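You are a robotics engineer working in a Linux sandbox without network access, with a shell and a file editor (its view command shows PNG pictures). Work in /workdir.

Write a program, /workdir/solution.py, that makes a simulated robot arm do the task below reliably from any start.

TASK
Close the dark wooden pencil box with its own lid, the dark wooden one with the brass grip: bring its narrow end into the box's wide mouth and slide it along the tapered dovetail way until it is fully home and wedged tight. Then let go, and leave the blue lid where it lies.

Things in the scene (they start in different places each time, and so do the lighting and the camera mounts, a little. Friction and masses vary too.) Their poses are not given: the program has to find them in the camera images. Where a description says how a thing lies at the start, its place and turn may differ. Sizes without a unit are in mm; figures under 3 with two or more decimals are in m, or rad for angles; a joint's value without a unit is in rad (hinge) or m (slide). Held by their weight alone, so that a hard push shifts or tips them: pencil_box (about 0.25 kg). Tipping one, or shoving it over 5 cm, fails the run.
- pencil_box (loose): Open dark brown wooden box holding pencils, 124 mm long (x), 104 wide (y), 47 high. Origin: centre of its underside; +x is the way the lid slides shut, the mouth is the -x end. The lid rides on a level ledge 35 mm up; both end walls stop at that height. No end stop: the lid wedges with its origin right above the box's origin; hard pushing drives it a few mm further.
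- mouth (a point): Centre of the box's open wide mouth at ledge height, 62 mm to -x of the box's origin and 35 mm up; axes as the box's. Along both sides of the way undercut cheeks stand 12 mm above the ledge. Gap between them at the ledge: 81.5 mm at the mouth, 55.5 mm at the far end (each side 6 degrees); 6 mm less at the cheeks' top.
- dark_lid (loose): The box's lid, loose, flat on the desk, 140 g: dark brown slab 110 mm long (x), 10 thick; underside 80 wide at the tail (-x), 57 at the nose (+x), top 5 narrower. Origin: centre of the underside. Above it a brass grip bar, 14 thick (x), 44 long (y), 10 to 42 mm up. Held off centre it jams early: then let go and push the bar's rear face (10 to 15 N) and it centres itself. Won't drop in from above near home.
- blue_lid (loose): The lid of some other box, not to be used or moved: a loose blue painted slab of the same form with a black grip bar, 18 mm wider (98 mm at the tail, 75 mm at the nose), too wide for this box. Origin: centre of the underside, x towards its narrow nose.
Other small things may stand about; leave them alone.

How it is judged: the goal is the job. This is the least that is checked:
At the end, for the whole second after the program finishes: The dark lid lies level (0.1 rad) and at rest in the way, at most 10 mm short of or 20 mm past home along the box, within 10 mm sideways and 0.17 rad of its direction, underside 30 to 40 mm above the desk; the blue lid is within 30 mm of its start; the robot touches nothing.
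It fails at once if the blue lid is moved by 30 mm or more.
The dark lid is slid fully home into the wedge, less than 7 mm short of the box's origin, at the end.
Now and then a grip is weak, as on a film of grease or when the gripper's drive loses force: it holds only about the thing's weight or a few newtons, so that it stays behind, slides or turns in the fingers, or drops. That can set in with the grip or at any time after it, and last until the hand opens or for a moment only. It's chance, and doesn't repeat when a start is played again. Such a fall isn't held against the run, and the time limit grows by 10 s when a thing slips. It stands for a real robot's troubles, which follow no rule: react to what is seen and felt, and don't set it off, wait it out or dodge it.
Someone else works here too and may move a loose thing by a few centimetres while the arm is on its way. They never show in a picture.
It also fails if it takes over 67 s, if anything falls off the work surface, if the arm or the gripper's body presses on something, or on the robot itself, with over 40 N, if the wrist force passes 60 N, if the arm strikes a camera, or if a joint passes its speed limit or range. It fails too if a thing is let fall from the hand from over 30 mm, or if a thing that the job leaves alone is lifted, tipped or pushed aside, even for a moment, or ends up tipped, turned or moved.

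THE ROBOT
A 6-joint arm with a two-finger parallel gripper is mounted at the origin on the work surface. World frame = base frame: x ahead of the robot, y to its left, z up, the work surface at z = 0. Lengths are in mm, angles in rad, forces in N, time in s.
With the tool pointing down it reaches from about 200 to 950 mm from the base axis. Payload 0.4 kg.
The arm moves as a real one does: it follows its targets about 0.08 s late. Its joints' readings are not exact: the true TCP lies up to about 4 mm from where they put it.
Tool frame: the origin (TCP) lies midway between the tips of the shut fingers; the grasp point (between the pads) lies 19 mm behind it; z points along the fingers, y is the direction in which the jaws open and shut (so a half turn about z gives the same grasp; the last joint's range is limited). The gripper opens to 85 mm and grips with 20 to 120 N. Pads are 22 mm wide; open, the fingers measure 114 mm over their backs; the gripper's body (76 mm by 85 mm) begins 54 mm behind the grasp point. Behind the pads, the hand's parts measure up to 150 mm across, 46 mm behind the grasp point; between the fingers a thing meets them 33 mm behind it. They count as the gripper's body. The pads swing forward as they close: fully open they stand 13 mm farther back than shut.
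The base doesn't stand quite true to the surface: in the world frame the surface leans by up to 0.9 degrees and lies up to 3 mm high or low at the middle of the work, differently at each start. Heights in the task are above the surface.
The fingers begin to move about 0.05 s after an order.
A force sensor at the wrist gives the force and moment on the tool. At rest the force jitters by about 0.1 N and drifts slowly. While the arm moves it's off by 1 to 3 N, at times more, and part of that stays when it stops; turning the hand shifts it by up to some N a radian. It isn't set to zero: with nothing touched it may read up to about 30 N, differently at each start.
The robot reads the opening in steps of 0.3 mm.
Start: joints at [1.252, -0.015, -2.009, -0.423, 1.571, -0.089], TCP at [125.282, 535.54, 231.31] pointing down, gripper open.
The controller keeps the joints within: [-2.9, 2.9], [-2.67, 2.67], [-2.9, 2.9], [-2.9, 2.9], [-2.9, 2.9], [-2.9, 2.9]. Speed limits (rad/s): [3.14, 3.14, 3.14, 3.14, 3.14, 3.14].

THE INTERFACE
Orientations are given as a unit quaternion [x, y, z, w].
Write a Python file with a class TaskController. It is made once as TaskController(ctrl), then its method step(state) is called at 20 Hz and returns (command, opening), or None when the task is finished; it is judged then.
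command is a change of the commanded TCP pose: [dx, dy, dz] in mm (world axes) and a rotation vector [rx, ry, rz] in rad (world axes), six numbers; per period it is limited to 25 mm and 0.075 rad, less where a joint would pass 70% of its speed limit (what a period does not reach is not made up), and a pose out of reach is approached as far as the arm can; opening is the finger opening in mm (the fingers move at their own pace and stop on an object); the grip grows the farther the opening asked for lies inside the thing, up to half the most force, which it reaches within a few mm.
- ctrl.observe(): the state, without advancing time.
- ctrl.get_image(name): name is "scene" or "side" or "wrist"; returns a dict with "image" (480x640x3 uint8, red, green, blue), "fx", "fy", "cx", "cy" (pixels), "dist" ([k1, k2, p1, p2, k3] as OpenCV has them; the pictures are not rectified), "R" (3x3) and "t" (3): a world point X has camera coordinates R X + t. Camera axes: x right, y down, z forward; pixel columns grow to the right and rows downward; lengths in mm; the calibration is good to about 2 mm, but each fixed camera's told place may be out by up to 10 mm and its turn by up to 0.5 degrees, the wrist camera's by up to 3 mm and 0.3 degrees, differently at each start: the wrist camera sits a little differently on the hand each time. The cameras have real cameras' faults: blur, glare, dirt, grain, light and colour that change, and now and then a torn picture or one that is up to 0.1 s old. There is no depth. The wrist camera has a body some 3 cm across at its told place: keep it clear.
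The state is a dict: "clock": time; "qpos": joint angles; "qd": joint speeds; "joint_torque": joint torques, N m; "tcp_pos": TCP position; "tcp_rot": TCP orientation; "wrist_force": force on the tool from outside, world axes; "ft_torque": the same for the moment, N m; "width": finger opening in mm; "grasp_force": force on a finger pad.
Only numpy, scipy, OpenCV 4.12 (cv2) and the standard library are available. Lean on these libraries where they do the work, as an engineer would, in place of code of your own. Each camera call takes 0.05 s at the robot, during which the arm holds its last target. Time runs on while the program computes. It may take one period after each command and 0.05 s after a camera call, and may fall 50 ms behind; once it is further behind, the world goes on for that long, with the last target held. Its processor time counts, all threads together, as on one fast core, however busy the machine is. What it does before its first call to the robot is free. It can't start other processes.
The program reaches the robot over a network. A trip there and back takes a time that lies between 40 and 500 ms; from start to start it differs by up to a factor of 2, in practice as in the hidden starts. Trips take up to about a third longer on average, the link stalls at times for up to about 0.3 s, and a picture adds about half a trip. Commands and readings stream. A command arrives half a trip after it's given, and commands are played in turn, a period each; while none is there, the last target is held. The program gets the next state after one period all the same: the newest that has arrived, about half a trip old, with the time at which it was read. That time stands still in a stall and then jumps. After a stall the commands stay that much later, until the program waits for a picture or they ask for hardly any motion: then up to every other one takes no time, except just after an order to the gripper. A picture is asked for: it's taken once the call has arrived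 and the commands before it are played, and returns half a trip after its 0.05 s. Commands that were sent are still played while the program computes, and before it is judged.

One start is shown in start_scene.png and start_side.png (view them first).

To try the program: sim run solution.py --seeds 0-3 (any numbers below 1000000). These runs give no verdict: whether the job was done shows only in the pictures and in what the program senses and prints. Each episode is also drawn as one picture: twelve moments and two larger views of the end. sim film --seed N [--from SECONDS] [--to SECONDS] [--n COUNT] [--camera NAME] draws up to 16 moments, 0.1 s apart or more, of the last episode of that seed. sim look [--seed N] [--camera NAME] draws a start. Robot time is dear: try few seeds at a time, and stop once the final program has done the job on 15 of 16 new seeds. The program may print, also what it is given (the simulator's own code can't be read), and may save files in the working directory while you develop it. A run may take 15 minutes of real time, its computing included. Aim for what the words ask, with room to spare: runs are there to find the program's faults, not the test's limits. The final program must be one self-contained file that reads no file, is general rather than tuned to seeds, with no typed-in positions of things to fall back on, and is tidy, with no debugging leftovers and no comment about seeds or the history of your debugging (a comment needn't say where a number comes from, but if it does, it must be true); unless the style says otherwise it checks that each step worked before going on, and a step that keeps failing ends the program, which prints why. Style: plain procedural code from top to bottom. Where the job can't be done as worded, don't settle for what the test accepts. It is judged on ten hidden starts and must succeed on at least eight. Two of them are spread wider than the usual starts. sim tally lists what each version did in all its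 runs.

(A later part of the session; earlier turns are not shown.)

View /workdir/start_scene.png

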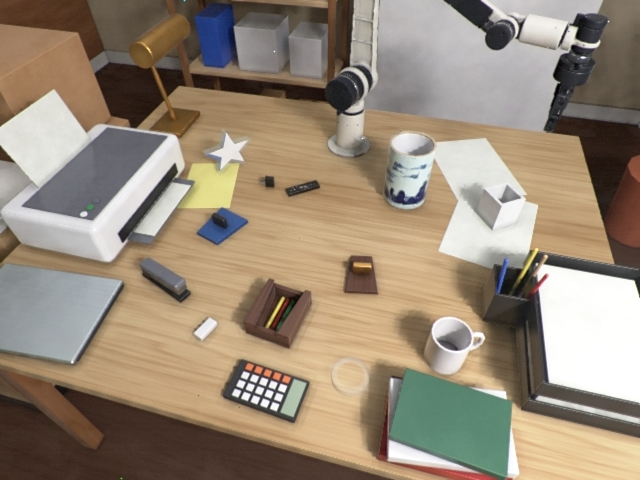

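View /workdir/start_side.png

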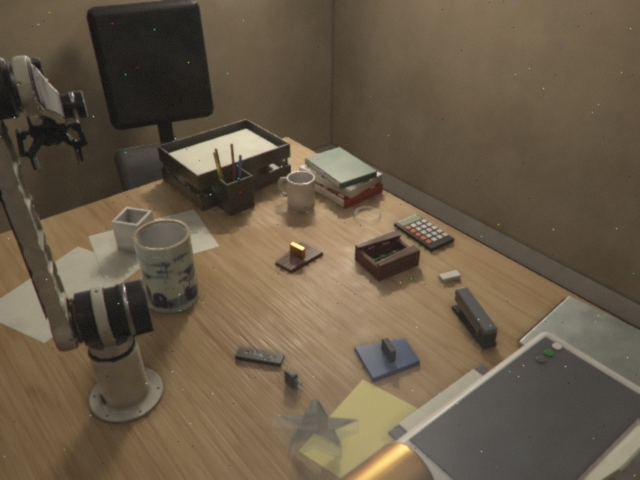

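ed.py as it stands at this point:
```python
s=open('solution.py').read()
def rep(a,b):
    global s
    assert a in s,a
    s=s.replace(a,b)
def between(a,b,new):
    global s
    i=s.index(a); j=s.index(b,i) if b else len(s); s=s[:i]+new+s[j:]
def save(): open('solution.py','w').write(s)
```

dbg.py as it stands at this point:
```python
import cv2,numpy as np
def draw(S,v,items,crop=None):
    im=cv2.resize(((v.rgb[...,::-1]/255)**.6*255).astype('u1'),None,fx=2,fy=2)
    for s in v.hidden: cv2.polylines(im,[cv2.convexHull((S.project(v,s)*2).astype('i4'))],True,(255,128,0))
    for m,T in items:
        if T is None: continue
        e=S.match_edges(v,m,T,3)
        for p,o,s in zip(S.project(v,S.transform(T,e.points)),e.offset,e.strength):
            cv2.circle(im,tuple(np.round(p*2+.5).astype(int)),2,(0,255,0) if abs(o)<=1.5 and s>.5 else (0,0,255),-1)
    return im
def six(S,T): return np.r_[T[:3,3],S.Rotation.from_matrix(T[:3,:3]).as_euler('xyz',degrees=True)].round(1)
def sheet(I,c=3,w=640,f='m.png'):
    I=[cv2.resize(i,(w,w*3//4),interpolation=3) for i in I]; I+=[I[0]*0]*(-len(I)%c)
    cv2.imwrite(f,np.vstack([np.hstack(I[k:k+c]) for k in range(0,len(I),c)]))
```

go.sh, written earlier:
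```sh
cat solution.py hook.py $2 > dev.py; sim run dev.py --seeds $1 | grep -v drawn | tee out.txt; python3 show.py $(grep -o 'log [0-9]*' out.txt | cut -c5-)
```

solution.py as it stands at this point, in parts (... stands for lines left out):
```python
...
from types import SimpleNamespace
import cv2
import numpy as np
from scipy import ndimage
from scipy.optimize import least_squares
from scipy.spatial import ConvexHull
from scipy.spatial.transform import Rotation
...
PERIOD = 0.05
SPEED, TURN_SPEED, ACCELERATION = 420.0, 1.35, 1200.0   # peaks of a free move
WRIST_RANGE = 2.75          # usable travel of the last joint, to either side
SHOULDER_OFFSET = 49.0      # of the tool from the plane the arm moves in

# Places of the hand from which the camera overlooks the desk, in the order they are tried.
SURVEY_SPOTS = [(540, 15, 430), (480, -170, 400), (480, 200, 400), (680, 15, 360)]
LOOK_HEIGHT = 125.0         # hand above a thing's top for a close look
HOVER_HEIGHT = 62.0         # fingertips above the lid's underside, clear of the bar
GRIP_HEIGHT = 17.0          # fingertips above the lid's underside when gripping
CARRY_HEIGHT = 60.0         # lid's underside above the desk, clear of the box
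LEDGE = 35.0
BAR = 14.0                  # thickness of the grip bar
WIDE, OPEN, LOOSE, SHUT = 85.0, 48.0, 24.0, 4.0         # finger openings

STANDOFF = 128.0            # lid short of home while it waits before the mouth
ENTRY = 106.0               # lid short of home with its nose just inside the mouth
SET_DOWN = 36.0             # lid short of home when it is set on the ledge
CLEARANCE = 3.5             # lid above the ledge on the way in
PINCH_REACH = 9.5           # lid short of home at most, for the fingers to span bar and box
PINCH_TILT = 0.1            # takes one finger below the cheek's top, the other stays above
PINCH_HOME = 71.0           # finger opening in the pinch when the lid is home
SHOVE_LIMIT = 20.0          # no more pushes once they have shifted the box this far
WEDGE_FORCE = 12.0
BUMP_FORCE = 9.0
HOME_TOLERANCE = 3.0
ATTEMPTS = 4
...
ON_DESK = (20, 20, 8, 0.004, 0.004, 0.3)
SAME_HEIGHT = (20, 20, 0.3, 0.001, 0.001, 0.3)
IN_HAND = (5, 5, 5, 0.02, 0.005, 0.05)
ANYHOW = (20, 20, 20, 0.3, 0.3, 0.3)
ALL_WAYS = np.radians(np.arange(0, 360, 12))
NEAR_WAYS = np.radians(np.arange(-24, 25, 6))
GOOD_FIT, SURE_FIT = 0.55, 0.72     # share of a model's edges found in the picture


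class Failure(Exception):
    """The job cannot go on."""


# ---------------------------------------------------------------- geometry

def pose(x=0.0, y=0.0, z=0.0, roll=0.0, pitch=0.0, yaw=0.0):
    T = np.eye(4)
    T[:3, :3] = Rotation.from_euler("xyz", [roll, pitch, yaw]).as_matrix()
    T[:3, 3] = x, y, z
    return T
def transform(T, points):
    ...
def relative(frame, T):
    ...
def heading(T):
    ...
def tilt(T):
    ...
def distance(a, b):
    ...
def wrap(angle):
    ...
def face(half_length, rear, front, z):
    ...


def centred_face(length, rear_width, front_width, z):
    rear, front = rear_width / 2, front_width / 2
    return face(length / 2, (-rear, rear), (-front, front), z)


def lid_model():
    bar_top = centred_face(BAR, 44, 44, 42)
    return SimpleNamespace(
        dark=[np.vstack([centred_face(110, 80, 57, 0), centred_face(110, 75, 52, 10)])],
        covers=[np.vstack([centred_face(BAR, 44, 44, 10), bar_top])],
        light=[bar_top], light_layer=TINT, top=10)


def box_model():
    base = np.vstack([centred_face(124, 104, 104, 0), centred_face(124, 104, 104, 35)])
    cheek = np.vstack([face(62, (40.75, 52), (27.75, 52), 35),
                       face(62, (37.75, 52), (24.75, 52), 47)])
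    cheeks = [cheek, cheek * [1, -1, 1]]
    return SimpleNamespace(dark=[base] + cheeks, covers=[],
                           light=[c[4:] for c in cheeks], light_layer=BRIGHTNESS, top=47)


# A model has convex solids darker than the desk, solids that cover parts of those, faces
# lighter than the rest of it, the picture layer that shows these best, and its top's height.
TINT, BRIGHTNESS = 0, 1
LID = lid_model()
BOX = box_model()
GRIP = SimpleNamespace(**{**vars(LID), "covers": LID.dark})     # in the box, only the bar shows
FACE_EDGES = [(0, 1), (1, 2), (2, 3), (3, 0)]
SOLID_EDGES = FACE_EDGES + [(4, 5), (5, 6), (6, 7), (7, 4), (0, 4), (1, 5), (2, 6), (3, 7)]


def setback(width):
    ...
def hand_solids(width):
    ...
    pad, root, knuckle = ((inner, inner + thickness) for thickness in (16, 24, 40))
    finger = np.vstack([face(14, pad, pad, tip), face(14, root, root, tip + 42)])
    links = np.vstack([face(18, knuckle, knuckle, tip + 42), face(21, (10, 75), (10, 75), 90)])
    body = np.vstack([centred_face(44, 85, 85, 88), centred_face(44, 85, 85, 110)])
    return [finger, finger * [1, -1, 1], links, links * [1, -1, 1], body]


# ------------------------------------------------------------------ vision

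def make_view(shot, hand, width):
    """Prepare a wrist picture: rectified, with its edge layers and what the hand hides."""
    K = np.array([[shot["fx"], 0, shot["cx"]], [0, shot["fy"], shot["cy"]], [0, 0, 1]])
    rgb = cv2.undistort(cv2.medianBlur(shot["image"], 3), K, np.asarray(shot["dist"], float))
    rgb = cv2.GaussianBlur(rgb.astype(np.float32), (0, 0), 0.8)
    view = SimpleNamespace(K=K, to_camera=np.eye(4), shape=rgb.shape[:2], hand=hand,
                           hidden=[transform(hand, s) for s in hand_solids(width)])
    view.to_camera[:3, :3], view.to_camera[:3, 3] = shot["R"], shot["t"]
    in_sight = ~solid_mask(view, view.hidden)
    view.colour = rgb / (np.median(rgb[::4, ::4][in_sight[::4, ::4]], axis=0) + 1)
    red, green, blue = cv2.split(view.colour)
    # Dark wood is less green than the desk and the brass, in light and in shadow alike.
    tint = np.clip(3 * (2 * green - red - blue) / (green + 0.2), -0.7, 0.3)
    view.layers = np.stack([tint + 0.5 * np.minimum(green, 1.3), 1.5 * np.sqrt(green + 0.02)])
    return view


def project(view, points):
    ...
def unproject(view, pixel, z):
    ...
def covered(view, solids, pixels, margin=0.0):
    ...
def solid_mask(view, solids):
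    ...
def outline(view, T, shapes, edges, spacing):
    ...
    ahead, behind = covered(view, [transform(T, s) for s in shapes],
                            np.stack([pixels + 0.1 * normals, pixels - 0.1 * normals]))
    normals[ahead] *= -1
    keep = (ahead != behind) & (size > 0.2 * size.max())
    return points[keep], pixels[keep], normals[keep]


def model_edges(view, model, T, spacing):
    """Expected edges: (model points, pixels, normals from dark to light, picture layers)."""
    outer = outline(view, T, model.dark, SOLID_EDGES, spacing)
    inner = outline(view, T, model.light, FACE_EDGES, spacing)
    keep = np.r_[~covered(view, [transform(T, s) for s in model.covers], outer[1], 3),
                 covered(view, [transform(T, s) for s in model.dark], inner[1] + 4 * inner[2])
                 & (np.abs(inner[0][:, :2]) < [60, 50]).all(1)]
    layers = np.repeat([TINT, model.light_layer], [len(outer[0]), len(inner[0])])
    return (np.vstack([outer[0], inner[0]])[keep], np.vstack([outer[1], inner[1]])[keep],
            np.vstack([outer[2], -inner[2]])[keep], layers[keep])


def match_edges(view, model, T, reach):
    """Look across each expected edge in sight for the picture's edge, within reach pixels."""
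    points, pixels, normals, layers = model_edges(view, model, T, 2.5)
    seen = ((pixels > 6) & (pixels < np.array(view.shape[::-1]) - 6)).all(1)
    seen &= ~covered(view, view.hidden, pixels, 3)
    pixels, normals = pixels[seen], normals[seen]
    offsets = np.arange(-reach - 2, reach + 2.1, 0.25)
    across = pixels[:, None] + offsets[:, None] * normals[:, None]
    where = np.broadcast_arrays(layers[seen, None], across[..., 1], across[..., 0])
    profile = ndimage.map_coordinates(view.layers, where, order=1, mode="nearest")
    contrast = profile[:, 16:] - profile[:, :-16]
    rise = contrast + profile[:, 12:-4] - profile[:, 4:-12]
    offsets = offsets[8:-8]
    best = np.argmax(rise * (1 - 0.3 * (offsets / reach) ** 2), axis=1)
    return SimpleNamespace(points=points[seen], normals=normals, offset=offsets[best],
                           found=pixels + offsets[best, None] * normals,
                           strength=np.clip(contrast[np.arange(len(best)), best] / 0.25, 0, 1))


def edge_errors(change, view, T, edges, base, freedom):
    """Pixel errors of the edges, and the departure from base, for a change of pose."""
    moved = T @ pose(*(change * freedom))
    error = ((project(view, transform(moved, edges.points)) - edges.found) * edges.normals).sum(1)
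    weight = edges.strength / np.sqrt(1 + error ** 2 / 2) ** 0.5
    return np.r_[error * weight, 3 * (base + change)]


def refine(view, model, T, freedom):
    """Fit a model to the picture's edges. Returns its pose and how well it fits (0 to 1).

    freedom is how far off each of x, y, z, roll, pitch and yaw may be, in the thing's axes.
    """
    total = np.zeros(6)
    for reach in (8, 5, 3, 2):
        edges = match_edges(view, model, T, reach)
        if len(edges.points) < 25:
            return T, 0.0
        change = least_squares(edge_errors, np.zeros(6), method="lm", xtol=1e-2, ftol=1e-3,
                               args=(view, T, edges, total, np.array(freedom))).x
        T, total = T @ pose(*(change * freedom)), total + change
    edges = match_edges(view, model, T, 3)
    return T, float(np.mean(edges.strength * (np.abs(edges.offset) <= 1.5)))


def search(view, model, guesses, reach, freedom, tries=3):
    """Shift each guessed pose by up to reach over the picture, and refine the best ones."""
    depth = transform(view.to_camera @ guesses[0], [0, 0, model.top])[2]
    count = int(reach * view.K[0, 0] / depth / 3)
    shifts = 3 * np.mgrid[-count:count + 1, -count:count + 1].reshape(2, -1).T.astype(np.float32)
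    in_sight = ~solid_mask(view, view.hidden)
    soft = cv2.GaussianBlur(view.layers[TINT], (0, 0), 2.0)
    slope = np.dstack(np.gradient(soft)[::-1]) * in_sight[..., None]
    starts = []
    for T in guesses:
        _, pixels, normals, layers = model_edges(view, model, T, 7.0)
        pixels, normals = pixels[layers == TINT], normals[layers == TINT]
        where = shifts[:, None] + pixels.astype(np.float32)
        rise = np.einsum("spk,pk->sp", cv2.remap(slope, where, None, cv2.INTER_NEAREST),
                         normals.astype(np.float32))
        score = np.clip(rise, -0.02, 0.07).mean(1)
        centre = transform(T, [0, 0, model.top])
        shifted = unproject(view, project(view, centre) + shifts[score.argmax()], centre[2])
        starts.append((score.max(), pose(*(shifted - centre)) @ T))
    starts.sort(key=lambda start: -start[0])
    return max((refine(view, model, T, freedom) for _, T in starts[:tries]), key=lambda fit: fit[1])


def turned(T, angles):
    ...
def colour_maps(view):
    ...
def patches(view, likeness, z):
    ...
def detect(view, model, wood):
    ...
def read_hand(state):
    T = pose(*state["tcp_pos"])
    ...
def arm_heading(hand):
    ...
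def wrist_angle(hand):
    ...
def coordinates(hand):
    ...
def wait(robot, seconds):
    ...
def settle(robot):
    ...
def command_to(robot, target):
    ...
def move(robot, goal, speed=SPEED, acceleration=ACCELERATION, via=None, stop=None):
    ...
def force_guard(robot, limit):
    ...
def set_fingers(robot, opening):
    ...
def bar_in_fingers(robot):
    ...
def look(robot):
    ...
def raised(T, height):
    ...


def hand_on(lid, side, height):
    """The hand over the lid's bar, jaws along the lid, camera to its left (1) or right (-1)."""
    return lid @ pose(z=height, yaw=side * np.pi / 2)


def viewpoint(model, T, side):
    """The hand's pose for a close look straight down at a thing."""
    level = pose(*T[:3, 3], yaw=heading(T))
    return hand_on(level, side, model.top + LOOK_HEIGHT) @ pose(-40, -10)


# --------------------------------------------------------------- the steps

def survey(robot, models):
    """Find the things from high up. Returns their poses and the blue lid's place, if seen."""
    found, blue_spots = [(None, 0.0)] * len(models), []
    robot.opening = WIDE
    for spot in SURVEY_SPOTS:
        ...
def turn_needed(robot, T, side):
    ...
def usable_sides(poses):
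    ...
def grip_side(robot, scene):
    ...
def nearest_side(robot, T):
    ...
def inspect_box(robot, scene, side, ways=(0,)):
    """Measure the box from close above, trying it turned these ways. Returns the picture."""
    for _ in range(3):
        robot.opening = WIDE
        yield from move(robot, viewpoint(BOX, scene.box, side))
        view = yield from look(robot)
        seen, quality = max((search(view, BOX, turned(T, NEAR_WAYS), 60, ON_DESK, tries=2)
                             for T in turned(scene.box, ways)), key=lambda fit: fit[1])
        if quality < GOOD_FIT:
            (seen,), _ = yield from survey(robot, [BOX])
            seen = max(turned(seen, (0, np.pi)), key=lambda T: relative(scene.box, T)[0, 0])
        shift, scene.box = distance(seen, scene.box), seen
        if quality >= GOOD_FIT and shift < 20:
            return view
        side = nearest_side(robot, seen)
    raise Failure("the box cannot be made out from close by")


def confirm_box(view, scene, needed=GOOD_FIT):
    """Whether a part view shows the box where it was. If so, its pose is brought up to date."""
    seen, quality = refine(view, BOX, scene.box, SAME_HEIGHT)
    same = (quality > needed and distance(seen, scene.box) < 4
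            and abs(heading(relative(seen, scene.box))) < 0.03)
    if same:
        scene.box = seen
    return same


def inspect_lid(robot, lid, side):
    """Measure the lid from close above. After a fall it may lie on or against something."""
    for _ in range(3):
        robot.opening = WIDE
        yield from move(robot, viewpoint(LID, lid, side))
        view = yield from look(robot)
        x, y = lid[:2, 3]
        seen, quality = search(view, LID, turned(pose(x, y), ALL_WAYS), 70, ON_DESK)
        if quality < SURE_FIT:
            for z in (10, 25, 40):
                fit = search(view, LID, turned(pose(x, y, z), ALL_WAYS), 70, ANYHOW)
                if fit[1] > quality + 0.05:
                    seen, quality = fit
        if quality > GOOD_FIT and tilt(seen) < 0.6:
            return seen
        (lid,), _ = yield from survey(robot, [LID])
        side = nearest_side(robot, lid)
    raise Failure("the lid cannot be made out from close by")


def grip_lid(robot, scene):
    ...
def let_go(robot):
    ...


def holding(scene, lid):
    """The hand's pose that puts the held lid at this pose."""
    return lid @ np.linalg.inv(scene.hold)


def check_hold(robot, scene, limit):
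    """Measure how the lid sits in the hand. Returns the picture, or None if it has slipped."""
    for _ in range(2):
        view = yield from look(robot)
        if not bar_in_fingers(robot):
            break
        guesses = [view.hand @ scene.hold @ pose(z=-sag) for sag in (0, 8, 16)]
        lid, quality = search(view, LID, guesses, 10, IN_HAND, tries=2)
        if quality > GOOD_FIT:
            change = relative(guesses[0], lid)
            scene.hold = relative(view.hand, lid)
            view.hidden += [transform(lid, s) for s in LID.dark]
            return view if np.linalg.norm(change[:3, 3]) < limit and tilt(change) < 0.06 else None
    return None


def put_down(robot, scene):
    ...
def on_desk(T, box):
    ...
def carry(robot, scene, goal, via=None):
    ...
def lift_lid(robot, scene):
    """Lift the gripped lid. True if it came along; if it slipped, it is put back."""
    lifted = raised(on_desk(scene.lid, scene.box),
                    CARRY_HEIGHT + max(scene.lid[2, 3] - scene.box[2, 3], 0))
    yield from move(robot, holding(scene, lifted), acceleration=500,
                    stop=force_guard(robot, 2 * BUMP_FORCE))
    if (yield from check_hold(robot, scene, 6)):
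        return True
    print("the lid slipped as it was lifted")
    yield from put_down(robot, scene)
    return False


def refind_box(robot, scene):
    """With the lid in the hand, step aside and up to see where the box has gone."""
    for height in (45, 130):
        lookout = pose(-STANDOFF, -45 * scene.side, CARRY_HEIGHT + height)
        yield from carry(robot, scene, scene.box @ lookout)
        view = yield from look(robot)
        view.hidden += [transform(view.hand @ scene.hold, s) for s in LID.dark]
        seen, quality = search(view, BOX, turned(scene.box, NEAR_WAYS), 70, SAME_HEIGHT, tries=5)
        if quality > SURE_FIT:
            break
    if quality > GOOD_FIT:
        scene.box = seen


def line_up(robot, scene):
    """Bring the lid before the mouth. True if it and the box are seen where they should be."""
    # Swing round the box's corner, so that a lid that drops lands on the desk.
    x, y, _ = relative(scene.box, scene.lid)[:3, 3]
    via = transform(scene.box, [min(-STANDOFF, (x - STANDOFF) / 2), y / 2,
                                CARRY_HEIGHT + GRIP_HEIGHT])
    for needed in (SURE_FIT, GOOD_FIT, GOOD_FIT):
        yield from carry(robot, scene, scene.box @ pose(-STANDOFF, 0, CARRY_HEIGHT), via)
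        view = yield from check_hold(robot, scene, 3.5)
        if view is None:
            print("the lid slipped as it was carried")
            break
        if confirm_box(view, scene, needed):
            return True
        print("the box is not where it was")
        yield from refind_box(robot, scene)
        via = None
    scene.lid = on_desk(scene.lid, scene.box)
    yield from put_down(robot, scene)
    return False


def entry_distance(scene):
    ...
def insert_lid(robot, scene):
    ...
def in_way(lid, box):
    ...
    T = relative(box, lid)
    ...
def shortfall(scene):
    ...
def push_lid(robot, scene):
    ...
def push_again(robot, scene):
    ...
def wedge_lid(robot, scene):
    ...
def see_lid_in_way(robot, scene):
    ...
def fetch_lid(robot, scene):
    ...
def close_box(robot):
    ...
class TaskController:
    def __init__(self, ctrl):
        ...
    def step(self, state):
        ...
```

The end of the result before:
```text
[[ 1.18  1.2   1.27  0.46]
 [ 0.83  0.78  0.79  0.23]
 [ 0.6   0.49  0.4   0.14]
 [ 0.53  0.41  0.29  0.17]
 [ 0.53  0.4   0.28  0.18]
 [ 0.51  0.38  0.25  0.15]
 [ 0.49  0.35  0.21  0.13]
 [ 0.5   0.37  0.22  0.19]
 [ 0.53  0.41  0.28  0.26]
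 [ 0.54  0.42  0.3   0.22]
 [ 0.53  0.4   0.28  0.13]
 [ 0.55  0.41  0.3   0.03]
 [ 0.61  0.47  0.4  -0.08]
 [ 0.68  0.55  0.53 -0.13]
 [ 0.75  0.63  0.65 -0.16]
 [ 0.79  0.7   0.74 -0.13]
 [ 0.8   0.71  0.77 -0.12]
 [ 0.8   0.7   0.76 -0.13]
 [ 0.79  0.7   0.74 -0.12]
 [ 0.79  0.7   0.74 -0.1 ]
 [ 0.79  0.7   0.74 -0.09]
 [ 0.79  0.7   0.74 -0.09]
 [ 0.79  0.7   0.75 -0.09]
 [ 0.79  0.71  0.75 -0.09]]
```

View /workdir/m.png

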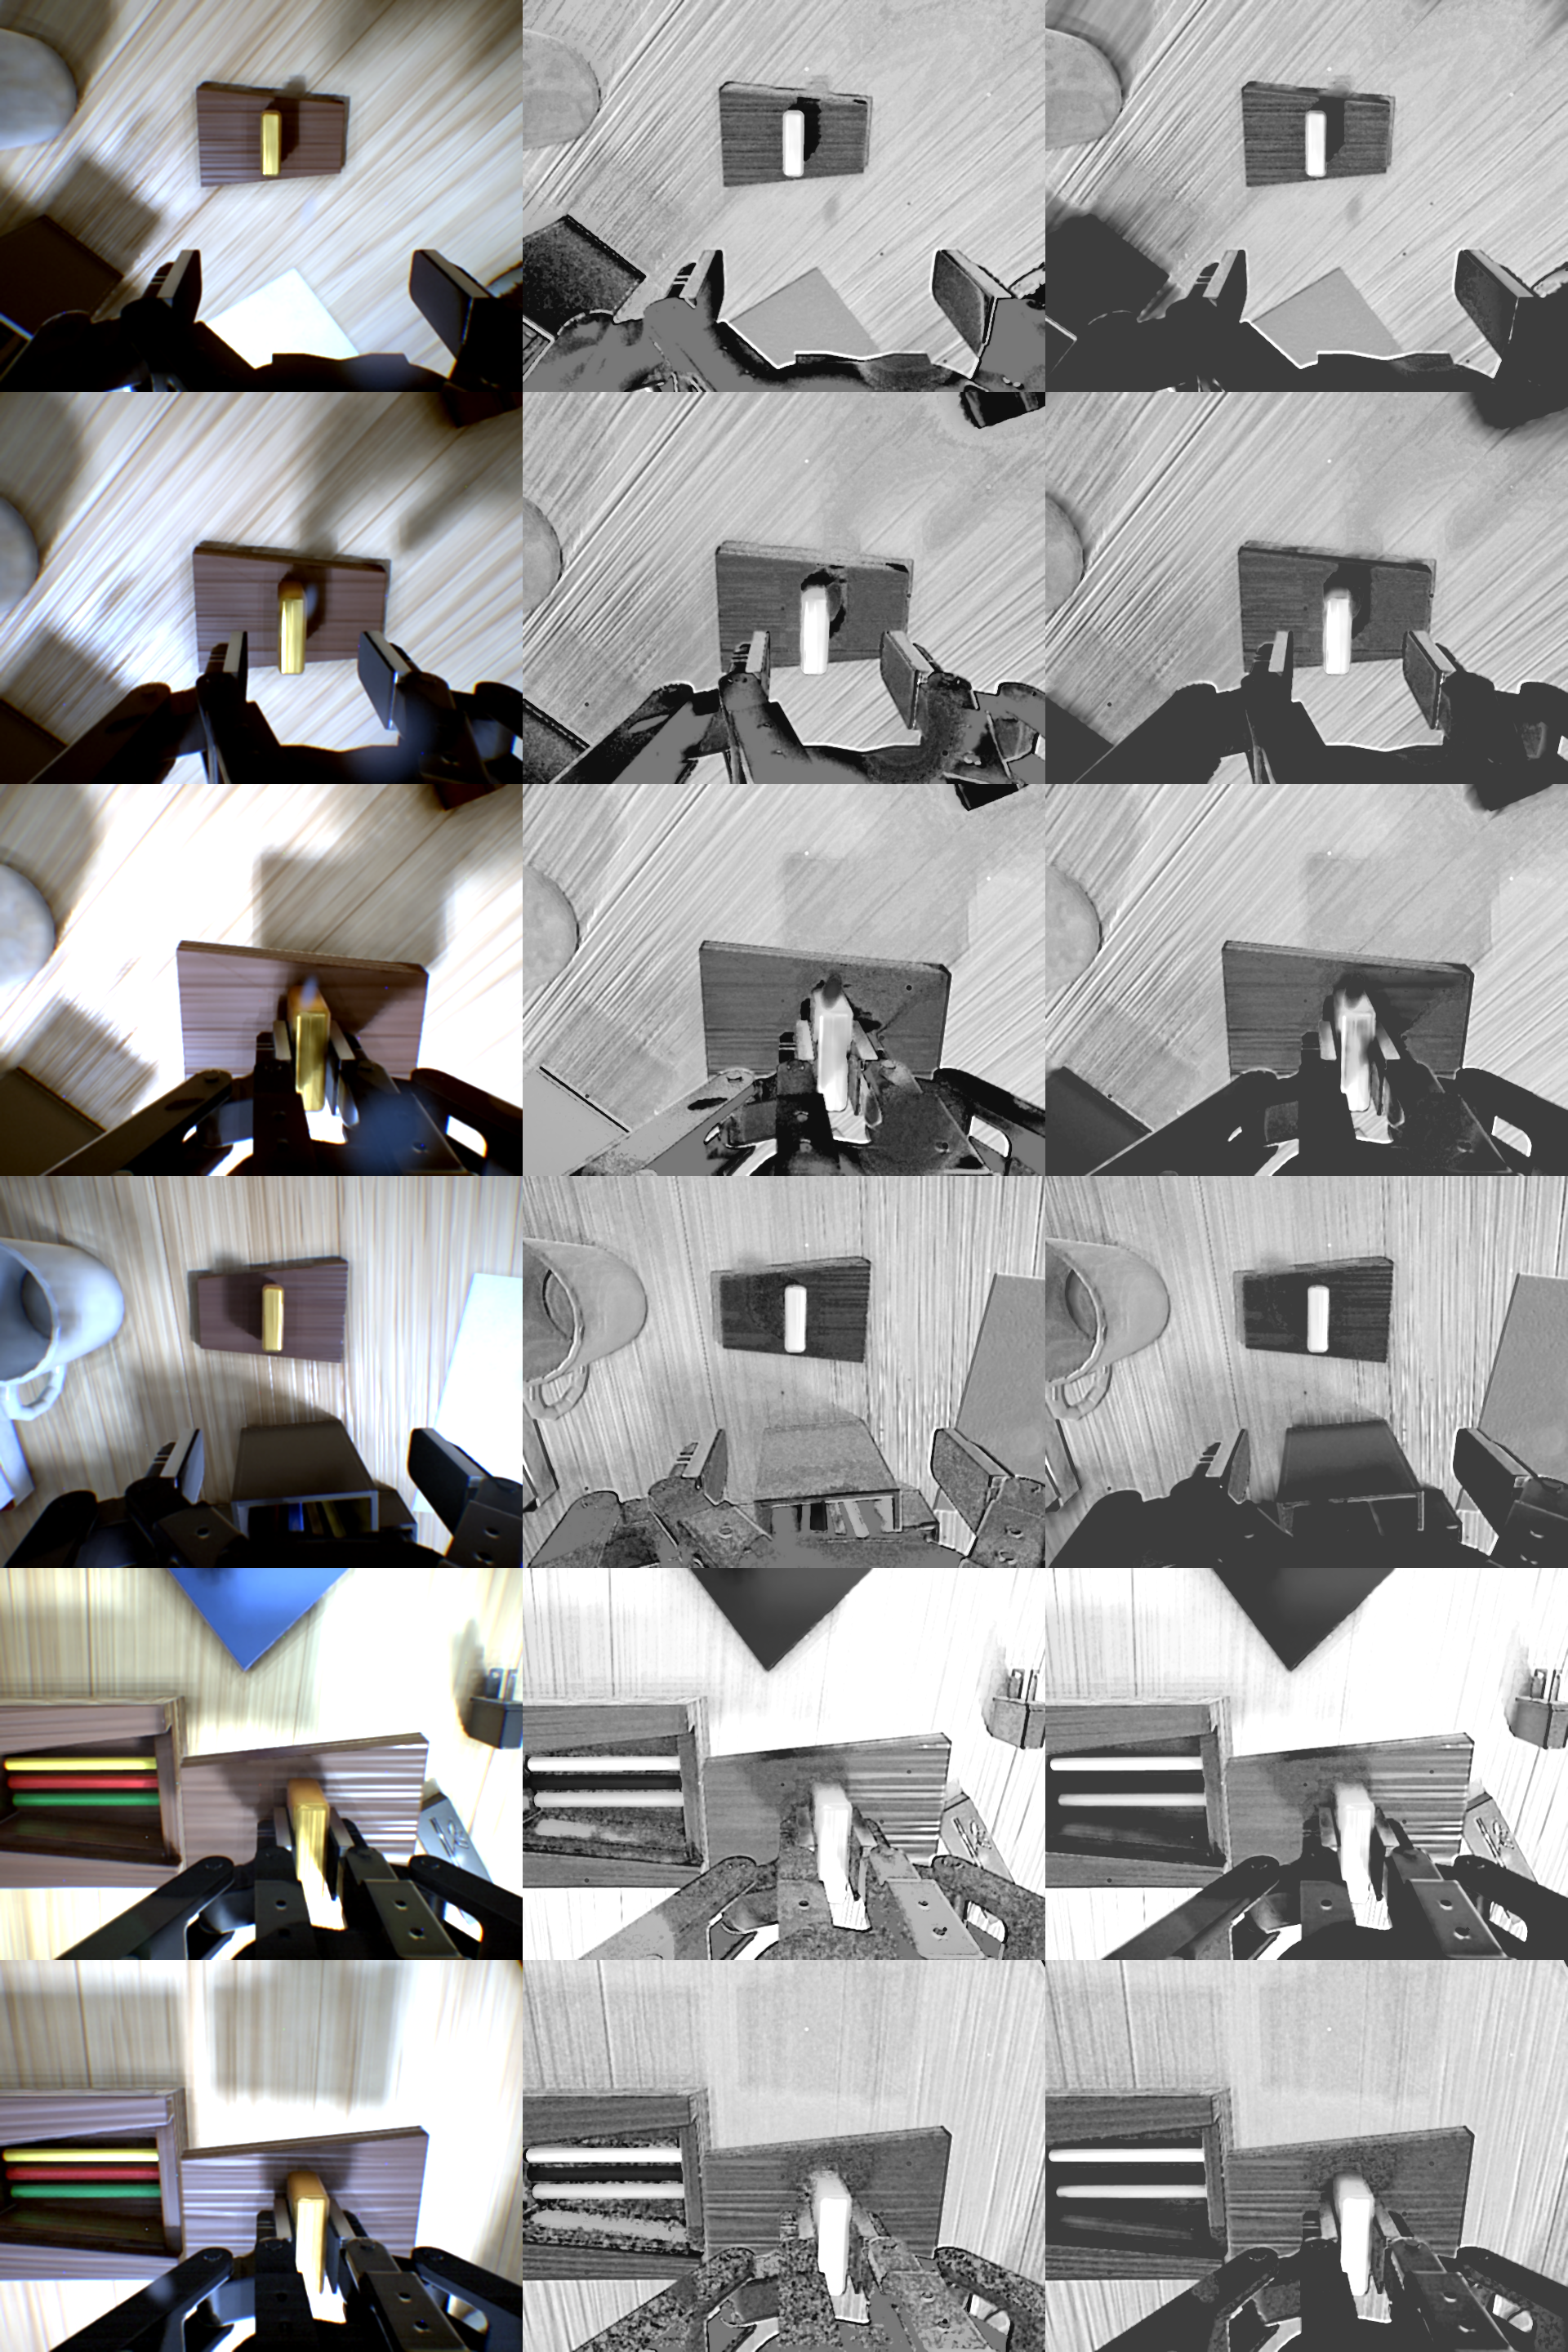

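```bash
cd /workdir; python3 - <<'E'
from ed import *
between('def lid_model','def box_model','''def lid_model():
    top, bar_top = centred_face(110, 75, 52, 10), centred_face(BAR, 44, 44, 42)
    return SimpleNamespace(dark=[np.vstack([centred_face(110, 80, 57, 0), top])], tops=[top],
                           covers=[np.vstack([centred_face(BAR, 44, 44, 10), bar_top])],
                           light=[bar_top], light_layer=TINT, top=10)


''')
between('    return SimpleNamespace(dark=[base]','TINT, BRIGHTNESS =','''    tops = [c[4:] for c in cheeks]
    return SimpleNamespace(dark=[base] + cheeks, tops=tops, covers=[],
                           light=tops, light_layer=BRIGHTNESS, top=47)


# A model has convex solids darker than the desk, their top faces, solids that cover parts
# of them, faces lighter than the rest, the picture layer that shows those, and a height.
''')
between('def model_edges','def match_edges','''def model_edges(view, model, T, spacing):
    """Expected edges: (model points, pixels, normals from dark to light, kinds).

    A side face may mirror the desk, and then its upper rim shows as well as the silhouette.
    """
    parts = [outline(view, T, model.dark, SOLID_EDGES, spacing),
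             outline(view, T, model.tops, FACE_EDGES, spacing),
             outline(view, T, model.light, FACE_EDGES, spacing)]
    points, pixels, normals = (np.vstack(column) for column in zip(*parts))
    kinds = np.repeat([SILHOUETTE, RIM, MARK], [len(part[0]) for part in parts])
    bare = ~covered(view, [transform(T, s) for s in model.covers], pixels, 3)
    within = covered(view, [transform(T, s) for s in model.dark], pixels + 4 * normals)
    sides = ConvexHull(np.vstack(model.tops)[:, :2]).equations
    outermost = (points[:, :2] @ sides[:, :2].T + sides[:, 2]).max(1) > -0.5
    keep = np.choose(kinds, [bare, bare & within & outermost, within & ~outermost])
    normals[kinds == MARK] *= -1
    return points[keep], pixels[keep], normals[keep], kinds[keep]


''')
rep('TINT, BRIGHTNESS = 0, 1','TINT, BRIGHTNESS = 0, 1\nSILHOUETTE, RIM, MARK = 0, 1, 2')
rep('''    points, pixels, normals, layers = model_edges(view, model, T, 2.5)
''','''    points, pixels, normals, kinds = model_edges(view, model, T, 2.5)
    layers = np.where(kinds == MARK, model.light_layer, TINT)
''')
rep('''    return SimpleNamespace(points=points[seen], normals=normals, offset=offsets[best],
                           found=pixels + offsets[best, None] * normals,''','''    return SimpleNamespace(points=points[seen], kinds=kinds[seen], normals=normals,
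                           offset=offsets[best], found=pixels + offsets[best, None] * normals,''')
rep('''    edges = match_edges(view, model, T, 3)
    return T, float(np.mean(edges.strength * (np.abs(edges.offset) <= 1.5)))''','''    edges = match_edges(view, model, T, 3)
    return T, support(edges, edges.kinds != RIM)''')
rep('def edge_errors','''def support(edges, which):
    """The share of these edges that the picture shows in their place."""
    return float((edges.strength * (np.abs(edges.offset) <= 1.5))[which].sum() / max(which.sum(), 1))


def edge_errors''')
rep('''        _, pixels, normals, layers = model_edges(view, model, T, 7.0)
        pixels, normals = pixels[layers == TINT], normals[layers == TINT]''','''        _, pixels, normals, kinds = model_edges(view, model, T, 7.0)
        tinted = (kinds != MARK) | (model.light_layer == TINT)
        pixels, normals = pixels[tinted], normals[tinted]''')
rep('''    in_sight = ~solid_mask(view, view.hidden)
    view.colour = rgb / (np.median(rgb[::4, ::4][in_sight[::4, ::4]], axis=0) + 1)
''','''    sample = rgb[::4, ::4][~solid_mask(view, view.hidden)[::4, ::4]]
    desk = np.median(sample[sample[:, 0] >= np.percentile(sample[:, 0], 35)], axis=0)
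    view.colour = rgb / (desk + 1)
''')
rep('tint + 0.5 * np.minimum(green, 1.3)','MIX(tint, green)')
save()
E
cat > t5.py <<'E'
import solution as S,pickle,numpy as np,glob
from dbg import *
np.set_printoptions(suppress=True,linewidth=200,precision=1)
M=[lambda t,g:t+.5*np.minimum(g,1.3),lambda t,g:t+.9*np.minimum(g,1.1),lambda t,g:np.minimum(t+.5*np.minimum(g,1.3),2.5*g-.8).clip(-.5),lambda t,g:np.minimum(t,np.clip(g-.6,-.2,.3))+.6*np.minimum(g,1.3)]
for f in glob.glob('data/r*'):
  print(f)
  for d in pickle.load(open(f,'rb'))['views']:
    for n,T,q,who,h in d['fits'][:2]:
      if who=='survey' or (n=='BOX' and who!='confirm_box'): continue
      o=''
      for m in M:
        S.MIX=m;v=S.make_view(d['shot'],d['hand'],d['width']);v.hidden=h
        if n=='BOX': U,q=S.refine(v,S.BOX,T,S.SAME_HEIGHT)
        else: U,q=S.search(v,getattr(S,n),[T@S.pose(2,1,z) for z in(-2,2)],15,S.IN_HAND if 'hold' in who else S.ON_DESK)
        o+=f"{str((S.relative(v.hand,U) if 'hold' in who else U)[:3,3]):24s}{q:.2f} | "
      print(f'{who:15s}',o)
E
python3 t5.py
```

```text
data/r2282.pk
inspect_lid     [ 555.6 -325.5   -0.2]  0.95 | [ 555.6 -325.5    0. ]  0.95 | [ 555.5 -325.3   -0.7]  0.91 | [ 555.5 -325.4   -0.7]  0.85 | 
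grip_lid        [ 555.4 -325.4   -0.2]  0.94 | [ 555.4 -325.4   -0. ]  0.94 | [ 555.4 -325.4   -0.2]  0.94 | [ 555.3 -325.3   -0.5]  0.87 | 
measure_hold    [  0.4   0.4 -16. ]     0.97 | [  0.4   0.4 -16.2]     0.99 | [  0.4   0.4 -16. ]     0.97 | [  0.4   0.4 -16.1]     0.98 | 
measure_hold    [  0.1   0.7 -17.3]     0.97 | [  0.1   0.7 -17.3]     0.97 | [  0.    0.7 -17.4]     0.96 | [  0.1   0.7 -17.3]     0.84 | 
data/r9593.pk
inspect_lid     [497.  250.9   0.2]     0.84 | [497.2 250.6   1.1]     0.86 | [498.2 247.3  11.3]     0.74 | [498.4 247.2  11.2]     0.79 | 
grip_lid        [497.3 250.8   1.4]     0.73 | [499.9 248.5  -1.5]     0.66 | [499.5 247.1   5.8]     0.68 | [499.4 247.    6.2]     0.66 | 
check_hold      [  4.7  -2.  -14.2]     0.90 | [  4.7  -2.  -14.2]     0.93 | [  4.5  -2.1 -14.2]     0.96 | [  4.6  -2.1 -14.3]     0.85 | 
check_hold      [  4.5  -2.4 -14. ]     0.87 | [  4.4  -2.5 -14. ]     0.87 | [  4.4  -2.4 -14.3]     0.88 | [  4.4  -2.4 -14.4]     0.87 | 
inspect_lid     [429.6  90.1   3.5]     0.98 | [429.6  90.1   3.7]     0.98 | [429.5  90.2   3.1]     0.88 | [429.5  90.3   2.8]     0.87 | 
grip_lid        [429.5  90.4   3.9]     0.95 | [429.5  90.3   3.9]     0.95 | [429.4  90.3   3.7]     0.87 | [429.3  90.3   3.5]     0.79 | 
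check_hold      [  0.7  -1.5 -16.9]     0.88 | [  0.7  -1.5 -16.9]     0.87 | [  0.7  -1.5 -16.9]     0.90 | [  0.7  -1.5 -16.9]     0.91 | 
check_hold      [  1.   -2.  -16.1]     0.90 | [  0.9  -2.  -16.2]     0.89 | [  0.9  -2.  -16.2]     0.91 | [  0.9  -2.  -16.3]     0.92 | 
confirm_box     [551.9  53.8   2.7]     0.92 | [551.8  53.8   2.7]     0.92 | [551.9  53.8   2.7]     0.93 | [551.7  53.8   2.7]     0.93 | 
see_lid_in_way  [549.8  55.3  37.4]     0.95 | [549.7  55.2  36.7]     0.98 | [549.5  55.5  33.1]     1.00 | [551.   54.7  27. ]     0.91 | 
confirm_box     [555.   53.5   3. ]     0.83 | [555.   53.5   3. ]     0.83 | [555.   53.4   3. ]     0.81 | [554.8  53.5   3. ]     0.77 | 
see_lid_in_way  [553.2  54.1  36.7]     1.00 | [553.2  54.1  36.3]     1.00 | [553.1  54.3  32.5]     0.98 | [554.7  53.9  28.6]     0.87 | 
data/r6524.pk
inspect_lid     [555.7 335.9  -4.9]     0.82 | [555.7 335.8  -4.5]     0.82 | [555.6 335.9  -5.3]     0.82 | [555.5 336.2  -6. ]     0.76 | 
grip_lid        [555.6 336.1  -3.9]     0.89 | [555.6 336.1  -3.8]     0.92 | [555.6 336.4  -4.2]     0.94 | [555.6 336.2  -4.2]     0.76 | 
check_hold      [  0.5  -2.2 -16.3]     0.96 | [  0.5  -2.2 -16.2]     0.98 | [  0.5  -2.2 -16.3]     0.96 | [  0.5  -2.2 -16.2]     0.97 | 
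check_hold      [  0.5  -2.3 -15.8]     0.95 | [  0.5  -2.3 -15.9]     0.94 | [  0.6  -2.3 -15.8]     0.96 | [  0.6  -2.3 -15.7]     0.94 | 
confirm_box     [ 502.7 -116.1   -0.4]  0.75 | [ 502.7 -116.2   -0.4]  0.77 | [ 502.7 -116.1   -0.4]  0.75 | [ 502.7 -116.1   -0.4]  0.68 | 
check_hold      [  0.9  -2.2 -15.6]     0.94 | [  0.8  -2.2 -15.7]     0.94 | [  0.9  -2.2 -15.7]     0.94 | [  0.9  -2.2 -15.7]     0.94 | 
confirm_box     [ 502.8 -116.1   -0.4]  0.75 | [ 502.8 -116.1   -0.4]  0.76 | [ 502.8 -116.1   -0.4]  0.75 | [ 502.7 -116.1   -0.4]  0.70 | 
see_lid_in_way  [ 500.9 -115.6   30.2]  1.00 | [ 500.9 -115.6   30.2]  1.00 | [ 500.7 -115.5   29.8]  1.00 | [ 500.8 -115.3   30.7]  0.90 | 
confirm_box     [ 506.5 -115.9    0.1]  0.86 | [ 506.5 -115.9    0.1]  0.86 | [ 506.5 -115.9    0.1]  0.86 | [ 506.3 -115.9    0.1]  0.84 | 
see_lid_in_way  [ 504.3 -115.7   29.6]  1.00 | [ 504.3 -115.7   29.4]  1.00 | [ 503.9 -115.5   28. ]  0.93 | [ 503.8 -114.8   26.2]  0.79 | 
data/r16759.pk
inspect_lid     [495.8 282.2  -0.3]     0.99 | [495.8 282.1  -0. ]     0.98 | [494.9 282.6  -2.6]     0.80 | [495.1 282.6  -3.1]     0.79 | 
grip_lid        [495.5 282.2  -0.7]     0.93 | [495.5 282.2  -0.5]     0.91 | [495.1 282.2  -1.8]     0.92 | [495.  282.1  -2.2]     0.88 | 
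check_hold      [  0.2  -1.8 -22.7]     0.99 | [  0.2  -1.8 -22.8]     1.00 | [  0.2  -1.8 -22.8]     0.99 | [  0.2  -1.8 -22.8]     0.97 | 
inspect_lid     [495.9 282.6  -0.8]     0.96 | [496.  282.6  -0.3]     0.94 | [495.3 282.9  -4.5]     0.89 | [495.7 282.8  -4. ]     0.88 | 
grip_lid        [495.9 282.5  -0.1]     0.93 | [495.9 282.5   0.1]     0.93 | [495.3 282.4  -2. ]     0.90 | [495.2 282.4  -2.3]     0.82 | 
check_hold      [ -0.1  -2.1 -16.1]     1.00 | [ -0.1  -2.1 -16.1]     1.00 | [ -0.1  -2.1 -16.1]     1.00 | [ -0.1  -2.1 -16. ]     1.00 | 
check_hold      [ -0.2  -2.5 -17. ]     0.89 | [  0.5  -0.6 -13. ]     0.91 | [ -0.1  -2.2 -16.2]     0.88 | [  0.5  -0.6 -13. ]     0.91 | 
confirm_box     [518.2  55.3   2.8]     0.78 | [518.2  55.3   2.8]     0.78 | [518.2  55.3   2.8]     0.77 | [518.   55.4   2.7]     0.67 | 
see_lid_in_way  [517.2  56.   34.1]     0.98 | [517.2  56.2  33.8]     0.95 | [516.5  57.   29.8]     0.90 | [515.4  57.3  27.9]     0.94 | 
confirm_box     [522.9  55.    3.5]     0.68 | [522.9  54.9   3.5]     0.73 | [522.9  54.9   3.5]     0.76 | [523.   54.9   3.5]     0.67 | 
see_lid_in_way  [521.2  55.8  33.2]     0.98 | [521.2  55.9  32.7]     0.98 | [519.9  56.7  27.7]     0.86 | [519.4  57.2  27.6]     0.92 |
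```

```bash
cd /workdir; python3 - <<'E'
from ed import *
rep('MIX(tint, green)','tint + 0.5 * np.minimum(green, 1.3)')
between('def confirm_box','def inspect_lid','''def confirm_box(view, scene):
    """Whether a part view shows the box where it was. If so, its pose is brought up to date."""
    seen, quality = refine(view, BOX, scene.box, SAME_HEIGHT)
    if (quality < GOOD_FIT or distance(seen, scene.box) > 4
            or abs(heading(relative(seen, scene.box))) > 0.03):
        return False
    edges = match_edges(view, BOX, seen, 3)
    ends = (edges.kinds == SILHOUETTE) & (np.abs(edges.points[:, 0]) > 61.5)
    if support(edges, ends) < 0.35:
        return False
    scene.box = seen
    return True


''')
rep('''    for needed in (SURE_FIT, GOOD_FIT, GOOD_FIT):
''','''    lifted = scene.hold
    for _ in range(3):
''')
rep('''        if confirm_box(view, scene, needed):
''','''        if confirm_box(view, scene):
            # Of the two measurements, the lower one is the safer over the ledge.
            scene.hold = min(lifted, scene.hold, key=lambda hold: hold[2, 3])
''')
rep('check_hold(robot, scene, 3.5)','check_hold(robot, scene, 3)')
rep('check_hold(robot, scene, 6)','check_hold(robot, scene, 4.5)')
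rep('def check_hold(robot, scene, limit)','def check_hold(robot, scene, sag_limit)')
rep('''            return view if np.linalg.norm(change[:3, 3]) < limit and tilt(change) < 0.06 else None''','''            firm = change[2, 3] > -sag_limit and distance(change, pose()) < 8 and tilt(change) < 0.06
            return view if firm else None''')
between('def viewpoint','# ------------------------------------------------------------'+'--- the steps','''def viewpoint(T, side, offset):
    """The upright hand's pose for a close look at a thing."""
    return hand_on(pose(*T[:3, 3], yaw=heading(T)), side, 0) @ pose(*offset)


''')
rep('viewpoint(BOX, scene.box, side)','viewpoint(scene.box, side, BOX_VIEW)')
rep('viewpoint(LID, lid, side)','viewpoint(lid, side, LID_VIEW)')
between('LOOK_HEIGHT =','HOVER_HEIGHT =','''BOX_VIEW = (-40, -10, 172)  # hand from the box, in the hand's axes: camera above the box
LID_VIEW = (0, 0, 140)      # hand straight above the lid, which may lie near tall things
''')
save()
E
python3 - <<'E'
import solution as S,pickle,numpy as np,glob
from types import SimpleNamespace as N
rng=np.random.default_rng(0)
for f in glob.glob('data/r*'):
  for d in pickle.load(open(f,'rb'))['views']:
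    for n,T,q,who,h in d['fits']:
      v=S.make_view(d['shot'],d['hand'],d['width']);v.hidden=h
      if who=='confirm_box':
        e=S.match_edges(v,S.BOX,T,3);bad=[]
        for o in [(x,0) for x in range(-45,46,3)]+[(0,x) for x in range(-45,46,3)]:
            s=N(box=T@S.pose(*o))
            if S.confirm_box(v,s) and S.distance(s.box,T)>2: bad.append(o)
        print(f,d['t'],S.confirm_box(v,N(box=T)),round(S.support(e,(e.kinds==0)&(abs(e.points[:,0])>61.5)),2),bad)
      if who=='refind_box':
        print([ (round(S.distance(U,T),1),round(q,2)) for U,q in (S.search(v,S.BOX,S.turned(T@S.pose(*rng.uniform(-40,40,2),yaw=rng.uniform(-.3,.3)),S.NEAR_WAYS),70,S.SAME_HEIGHT,5) for _ in range(8))])
E
bash go.sh 2-5 | grep -v genexpr
```

```text
data/r9593.pk 28.3917 True 1.0 [(6, 0), (9, 0), (12, 0), (15, 0), (18, 0), (24, 0), (27, 0), (30, 0), (0, -6)]
data/r9593.pk 37.6667 True 0.66 [(-6, 0)]
data/r6524.pk 17.75 True 0.92 [(6, 0), (9, 0), (12, 0)]
[(np.float64(7.0), 0.93), (np.float64(0.3), 0.97), (np.float64(0.1), 0.96), (np.float64(0.0), 0.97), (np.float64(7.0), 0.91), (np.float64(0.0), 0.97), (np.float64(0.0), 0.97), (np.float64(0.0), 0.97)]
data/r6524.pk 21.0833 True 0.94 [(6, 0), (9, 0), (12, 0)]
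data/r6524.pk 30.3333 True 0.67 [(-9, 0), (-6, 0)]
data/r16759.pk 28.6917 True 1.0 [(-12, 0), (-9, 0), (-6, 0), (6, 0), (9, 0), (12, 0), (0, 6)]
data/r16759.pk 38.25 True 0.89 [(0, 9), (0, 12)]
seed 2: ran (33.4 s, 2.92 s of it while the program computed)
  peaks (forces smoothed over 0.04 s; joint_speed as a share of its limit): {'wrist_N': 2.85, 'joint_speed': 0.43}; upsets: ['dark_lid was moved 19 mm at 8.0 s']
  printed:
    the lid is in the way, 5.9 mm short of home
    the lid is wedged tight, -0.5 mm from home
    log 580
seed 3: ran (33.98 s, 2.77 s of it while the program computed)
  peaks (forces smoothed over 0.04 s; joint_speed as a share of its limit): {'wrist_N': 3.0, 'joint_speed': 0.59}; upsets: ['dark_lid was moved 25 mm at 7.9 s']
  printed:
    the lid is in the way, 5.8 mm short of home
    the lid is wedged tight, -0.9 mm from home
    log 7094
seed 4: ran (34.39 s, 2.35 s of it while the program computed)
  peaks (forces smoothed over 0.04 s; joint_speed as a share of its limit): {'wrist_N': 3.11, 'joint_speed': 0.57}
  printed:
    the lid is in the way, 4.9 mm short of home
    the lid is wedged tight, +0.0 mm from home
    log 17604
seed 5: ran (37.85 s, 5.99 s of it while the program computed)
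  peaks (forces smoothed over 0.04 s; joint_speed as a share of its limit): {'wrist_N': 12.78, 'joint_speed': 0.48}
  printed:
    the lid slipped as it was carried
    the lid slipped as it was lifted
    the grip missed the bar
    the grip missed the bar
    giving up: the lid is not in the way after 4 attempts
    log 3506
4 run
580
3.2 survey BOX q=0.83 [618.3  58.4  -3.5  -0.    0.  -16.3] 
3.2 survey LID q=1.00 [ 496.2 -255.7    0.7   -0.    -0.   -24.8] 
8.9 inspect_lid LID q=1.00 [ 514.6 -265.7   -4.3    0.    -0.1  -24.9] 
10.4 grip_lid LID q=1.00 [ 514.4 -265.5   -4.     0.    -0.1  -24.9] 
13.5 check_hold LID q=1.00 [ 516.1 -266.4   60.1   -0.2    0.   -25.2] [ -0.2  -2.1 -16.9  -0.2   0.  -90.3]
16.0 check_hold LID q=0.86 [499.   96.   63.2  -0.2  -0.  -16. ] [  0.3  -2.8 -13.7  -0.4  -0.  -90.1]
16.0 confirm_box BOX q=0.90 [622.   60.   -0.   -0.    0.  -15.7] 
23.6 see_lid_in_way GRIP q=0.88 [620.3  60.5  35.4  -0.    0.  -15.4] 
25.1 confirm_box BOX q=0.74 [625.9  59.1   0.1  -0.    0.  -15.2] 
31.9 see_lid_in_way GRIP q=0.95 [623.5  59.6  35.   -0.    0.  -15.4] 
7094
3.2 survey BOX q=0.96 [ 641.4 -103.4   -2.5    0.1   -0.     3.5] 
3.2 survey LID q=0.96 [ 526.5 -322.4   -6.8   -0.     0.    61. ] 
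9.7 inspect_lid LID q=0.98 [ 512.6 -299.4   -2.9    0.    -0.1   61.4] 
11.2 grip_lid LID q=0.96 [ 512.6 -299.5   -2.7    0.    -0.1   61.3] 
14.4 check_hold LID q=0.99 [ 511.7 -301.    61.2    0.6    0.    61.2] [  0.4  -1.7 -16.5   0.6   0.   89.9]
16.4 check_hold LID q=0.90 [ 512.1 -112.    63.4    0.4   -0.     3.7] [  0.8  -0.8 -14.4   1.    0.   90. ]
16.4 confirm_box BOX q=0.73 [ 638.6 -103.     1.1    0.    -0.     4.1] 
24.0 see_lid_in_way GRIP q=0.93 [ 636.8 -104.4   36.9   -0.    -0.     4.9] 
25.6 confirm_box BOX q=0.82 [ 642.6 -103.4    1.8   -0.    -0.     3.9] 
32.4 see_lid_in_way GRIP q=0.98 [ 640.5 -104.1   36.2   -0.    -0.1    4.5] 
17604
3.3 survey BOX q=0.95 [634.7 -65.6  -3.5  -0.1   0.  -16.4] 
3.3 survey LID q=0.95 [ 608.5 -243.6   -1.7   -0.     0.    45.2] 
9.4 inspect_lid LID q=0.93 [ 606.7 -243.8    0.4   -0.     0.1   45. ] 
11.0 grip_lid LID q=0.91 [ 606.7 -243.9    0.5    0.     0.2   45.1] 
14.2 check_hold LID q=0.99 [ 605.  -245.7   60.3    0.6    0.    45.2] [  0.4  -2.1 -17.    0.6   0.   90.1]
16.5 check_hold LID q=0.98 [508.8 -27.5  61.9   0.3  -0.  -16.3] [ -0.   -1.8 -15.7   1.   -0.   90.3]
16.5 confirm_box BOX q=0.61 [630.9 -64.2   0.4  -0.1   0.  -16. ] 
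24.2 see_lid_in_way GRIP q=0.91 [629.8 -64.7  36.6  -0.1   0.  -15.9] 
25.7 confirm_box BOX q=0.82 [634.4 -66.1   1.4  -0.1   0.  -16.1] 
32.8 see_lid_in_way GRIP q=0.90 [633.7 -65.1  35.7  -0.2   0.  -16. ] 
3506
3.2 survey BOX q=0.93 [620.7 115.7  -4.1   0.    0.   -8.2] 
3.2 survey LID q=0.99 [402.7 153.1  -2.2   0.    0.   32.8] 
9.7 inspect_lid LID q=0.97 [400.  150.3  -0.4   0.    0.   33.2] 
11.3 grip_lid LID q=0.95 [400.1 150.5  -0.1   0.    0.   33.3] 
14.5 check_hold LID q=0.96 [396.9 149.8  58.8   0.8   0.1  32.9] [ -1.1  -2.8 -18.    0.7   0.   89.6]
16.1 check_hold LID q=0.81 [479.9 137.   44.4   0.4  -0.1  -8.6] [ -4.1 -10.6 -34.4   1.1   0.   89.4]
20.3 inspect_lid LID q=0.97 [493.3 127.2  -0.6   0.    0.   -9.5] 
21.8 grip_lid LID q=0.87 [493.5 127.4  -0.3   0.    0.1  -9.4] 
25.0 check_hold LID q=0.83 [484.  132.4  44.7   0.5   0.1 -10.2] [ -3.7  -9.6 -31.9   0.5   0.   89.2]
28.4 inspect_lid LID q=0.52 [511.9 124.2   2.    0.   -0.   -8.3] 
28.4 inspect_lid LID q=0.65 [511.9 125.7   7.3   3.2  -8.6  -6.8] 
28.4 inspect_lid LID q=0.52 [502.9 123.5  20.5   1.9  -7.8  -6.1] 
28.4 inspect_lid LID q=0.68 [508.4 122.9  21.5   5.2 -14.5  -8.3] 
30.9 grip_lid LID q=0.52 [503.5 125.5  10.5   3.2  -8.6  -6.7] 
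33.0 inspect_lid LID q=0.51 [510.4 126.   -5.4   0.    0.   -8. ] 
33.0 inspect_lid LID q=0.57 [512.5 125.7   9.    1.5  -7.4  -5.3] 
33.0 inspect_lid LID q=0.43 [505.9 121.1  26.3   4.9   2.   -1.9] 
33.0 inspect_lid LID q=0.42 [506.  120.5  27.6   4.6   1.9  -1.9] 
35.4 grip_lid LID q=0.49 [512.9 124.2   8.6   2.   -7.3  -9.1]
```

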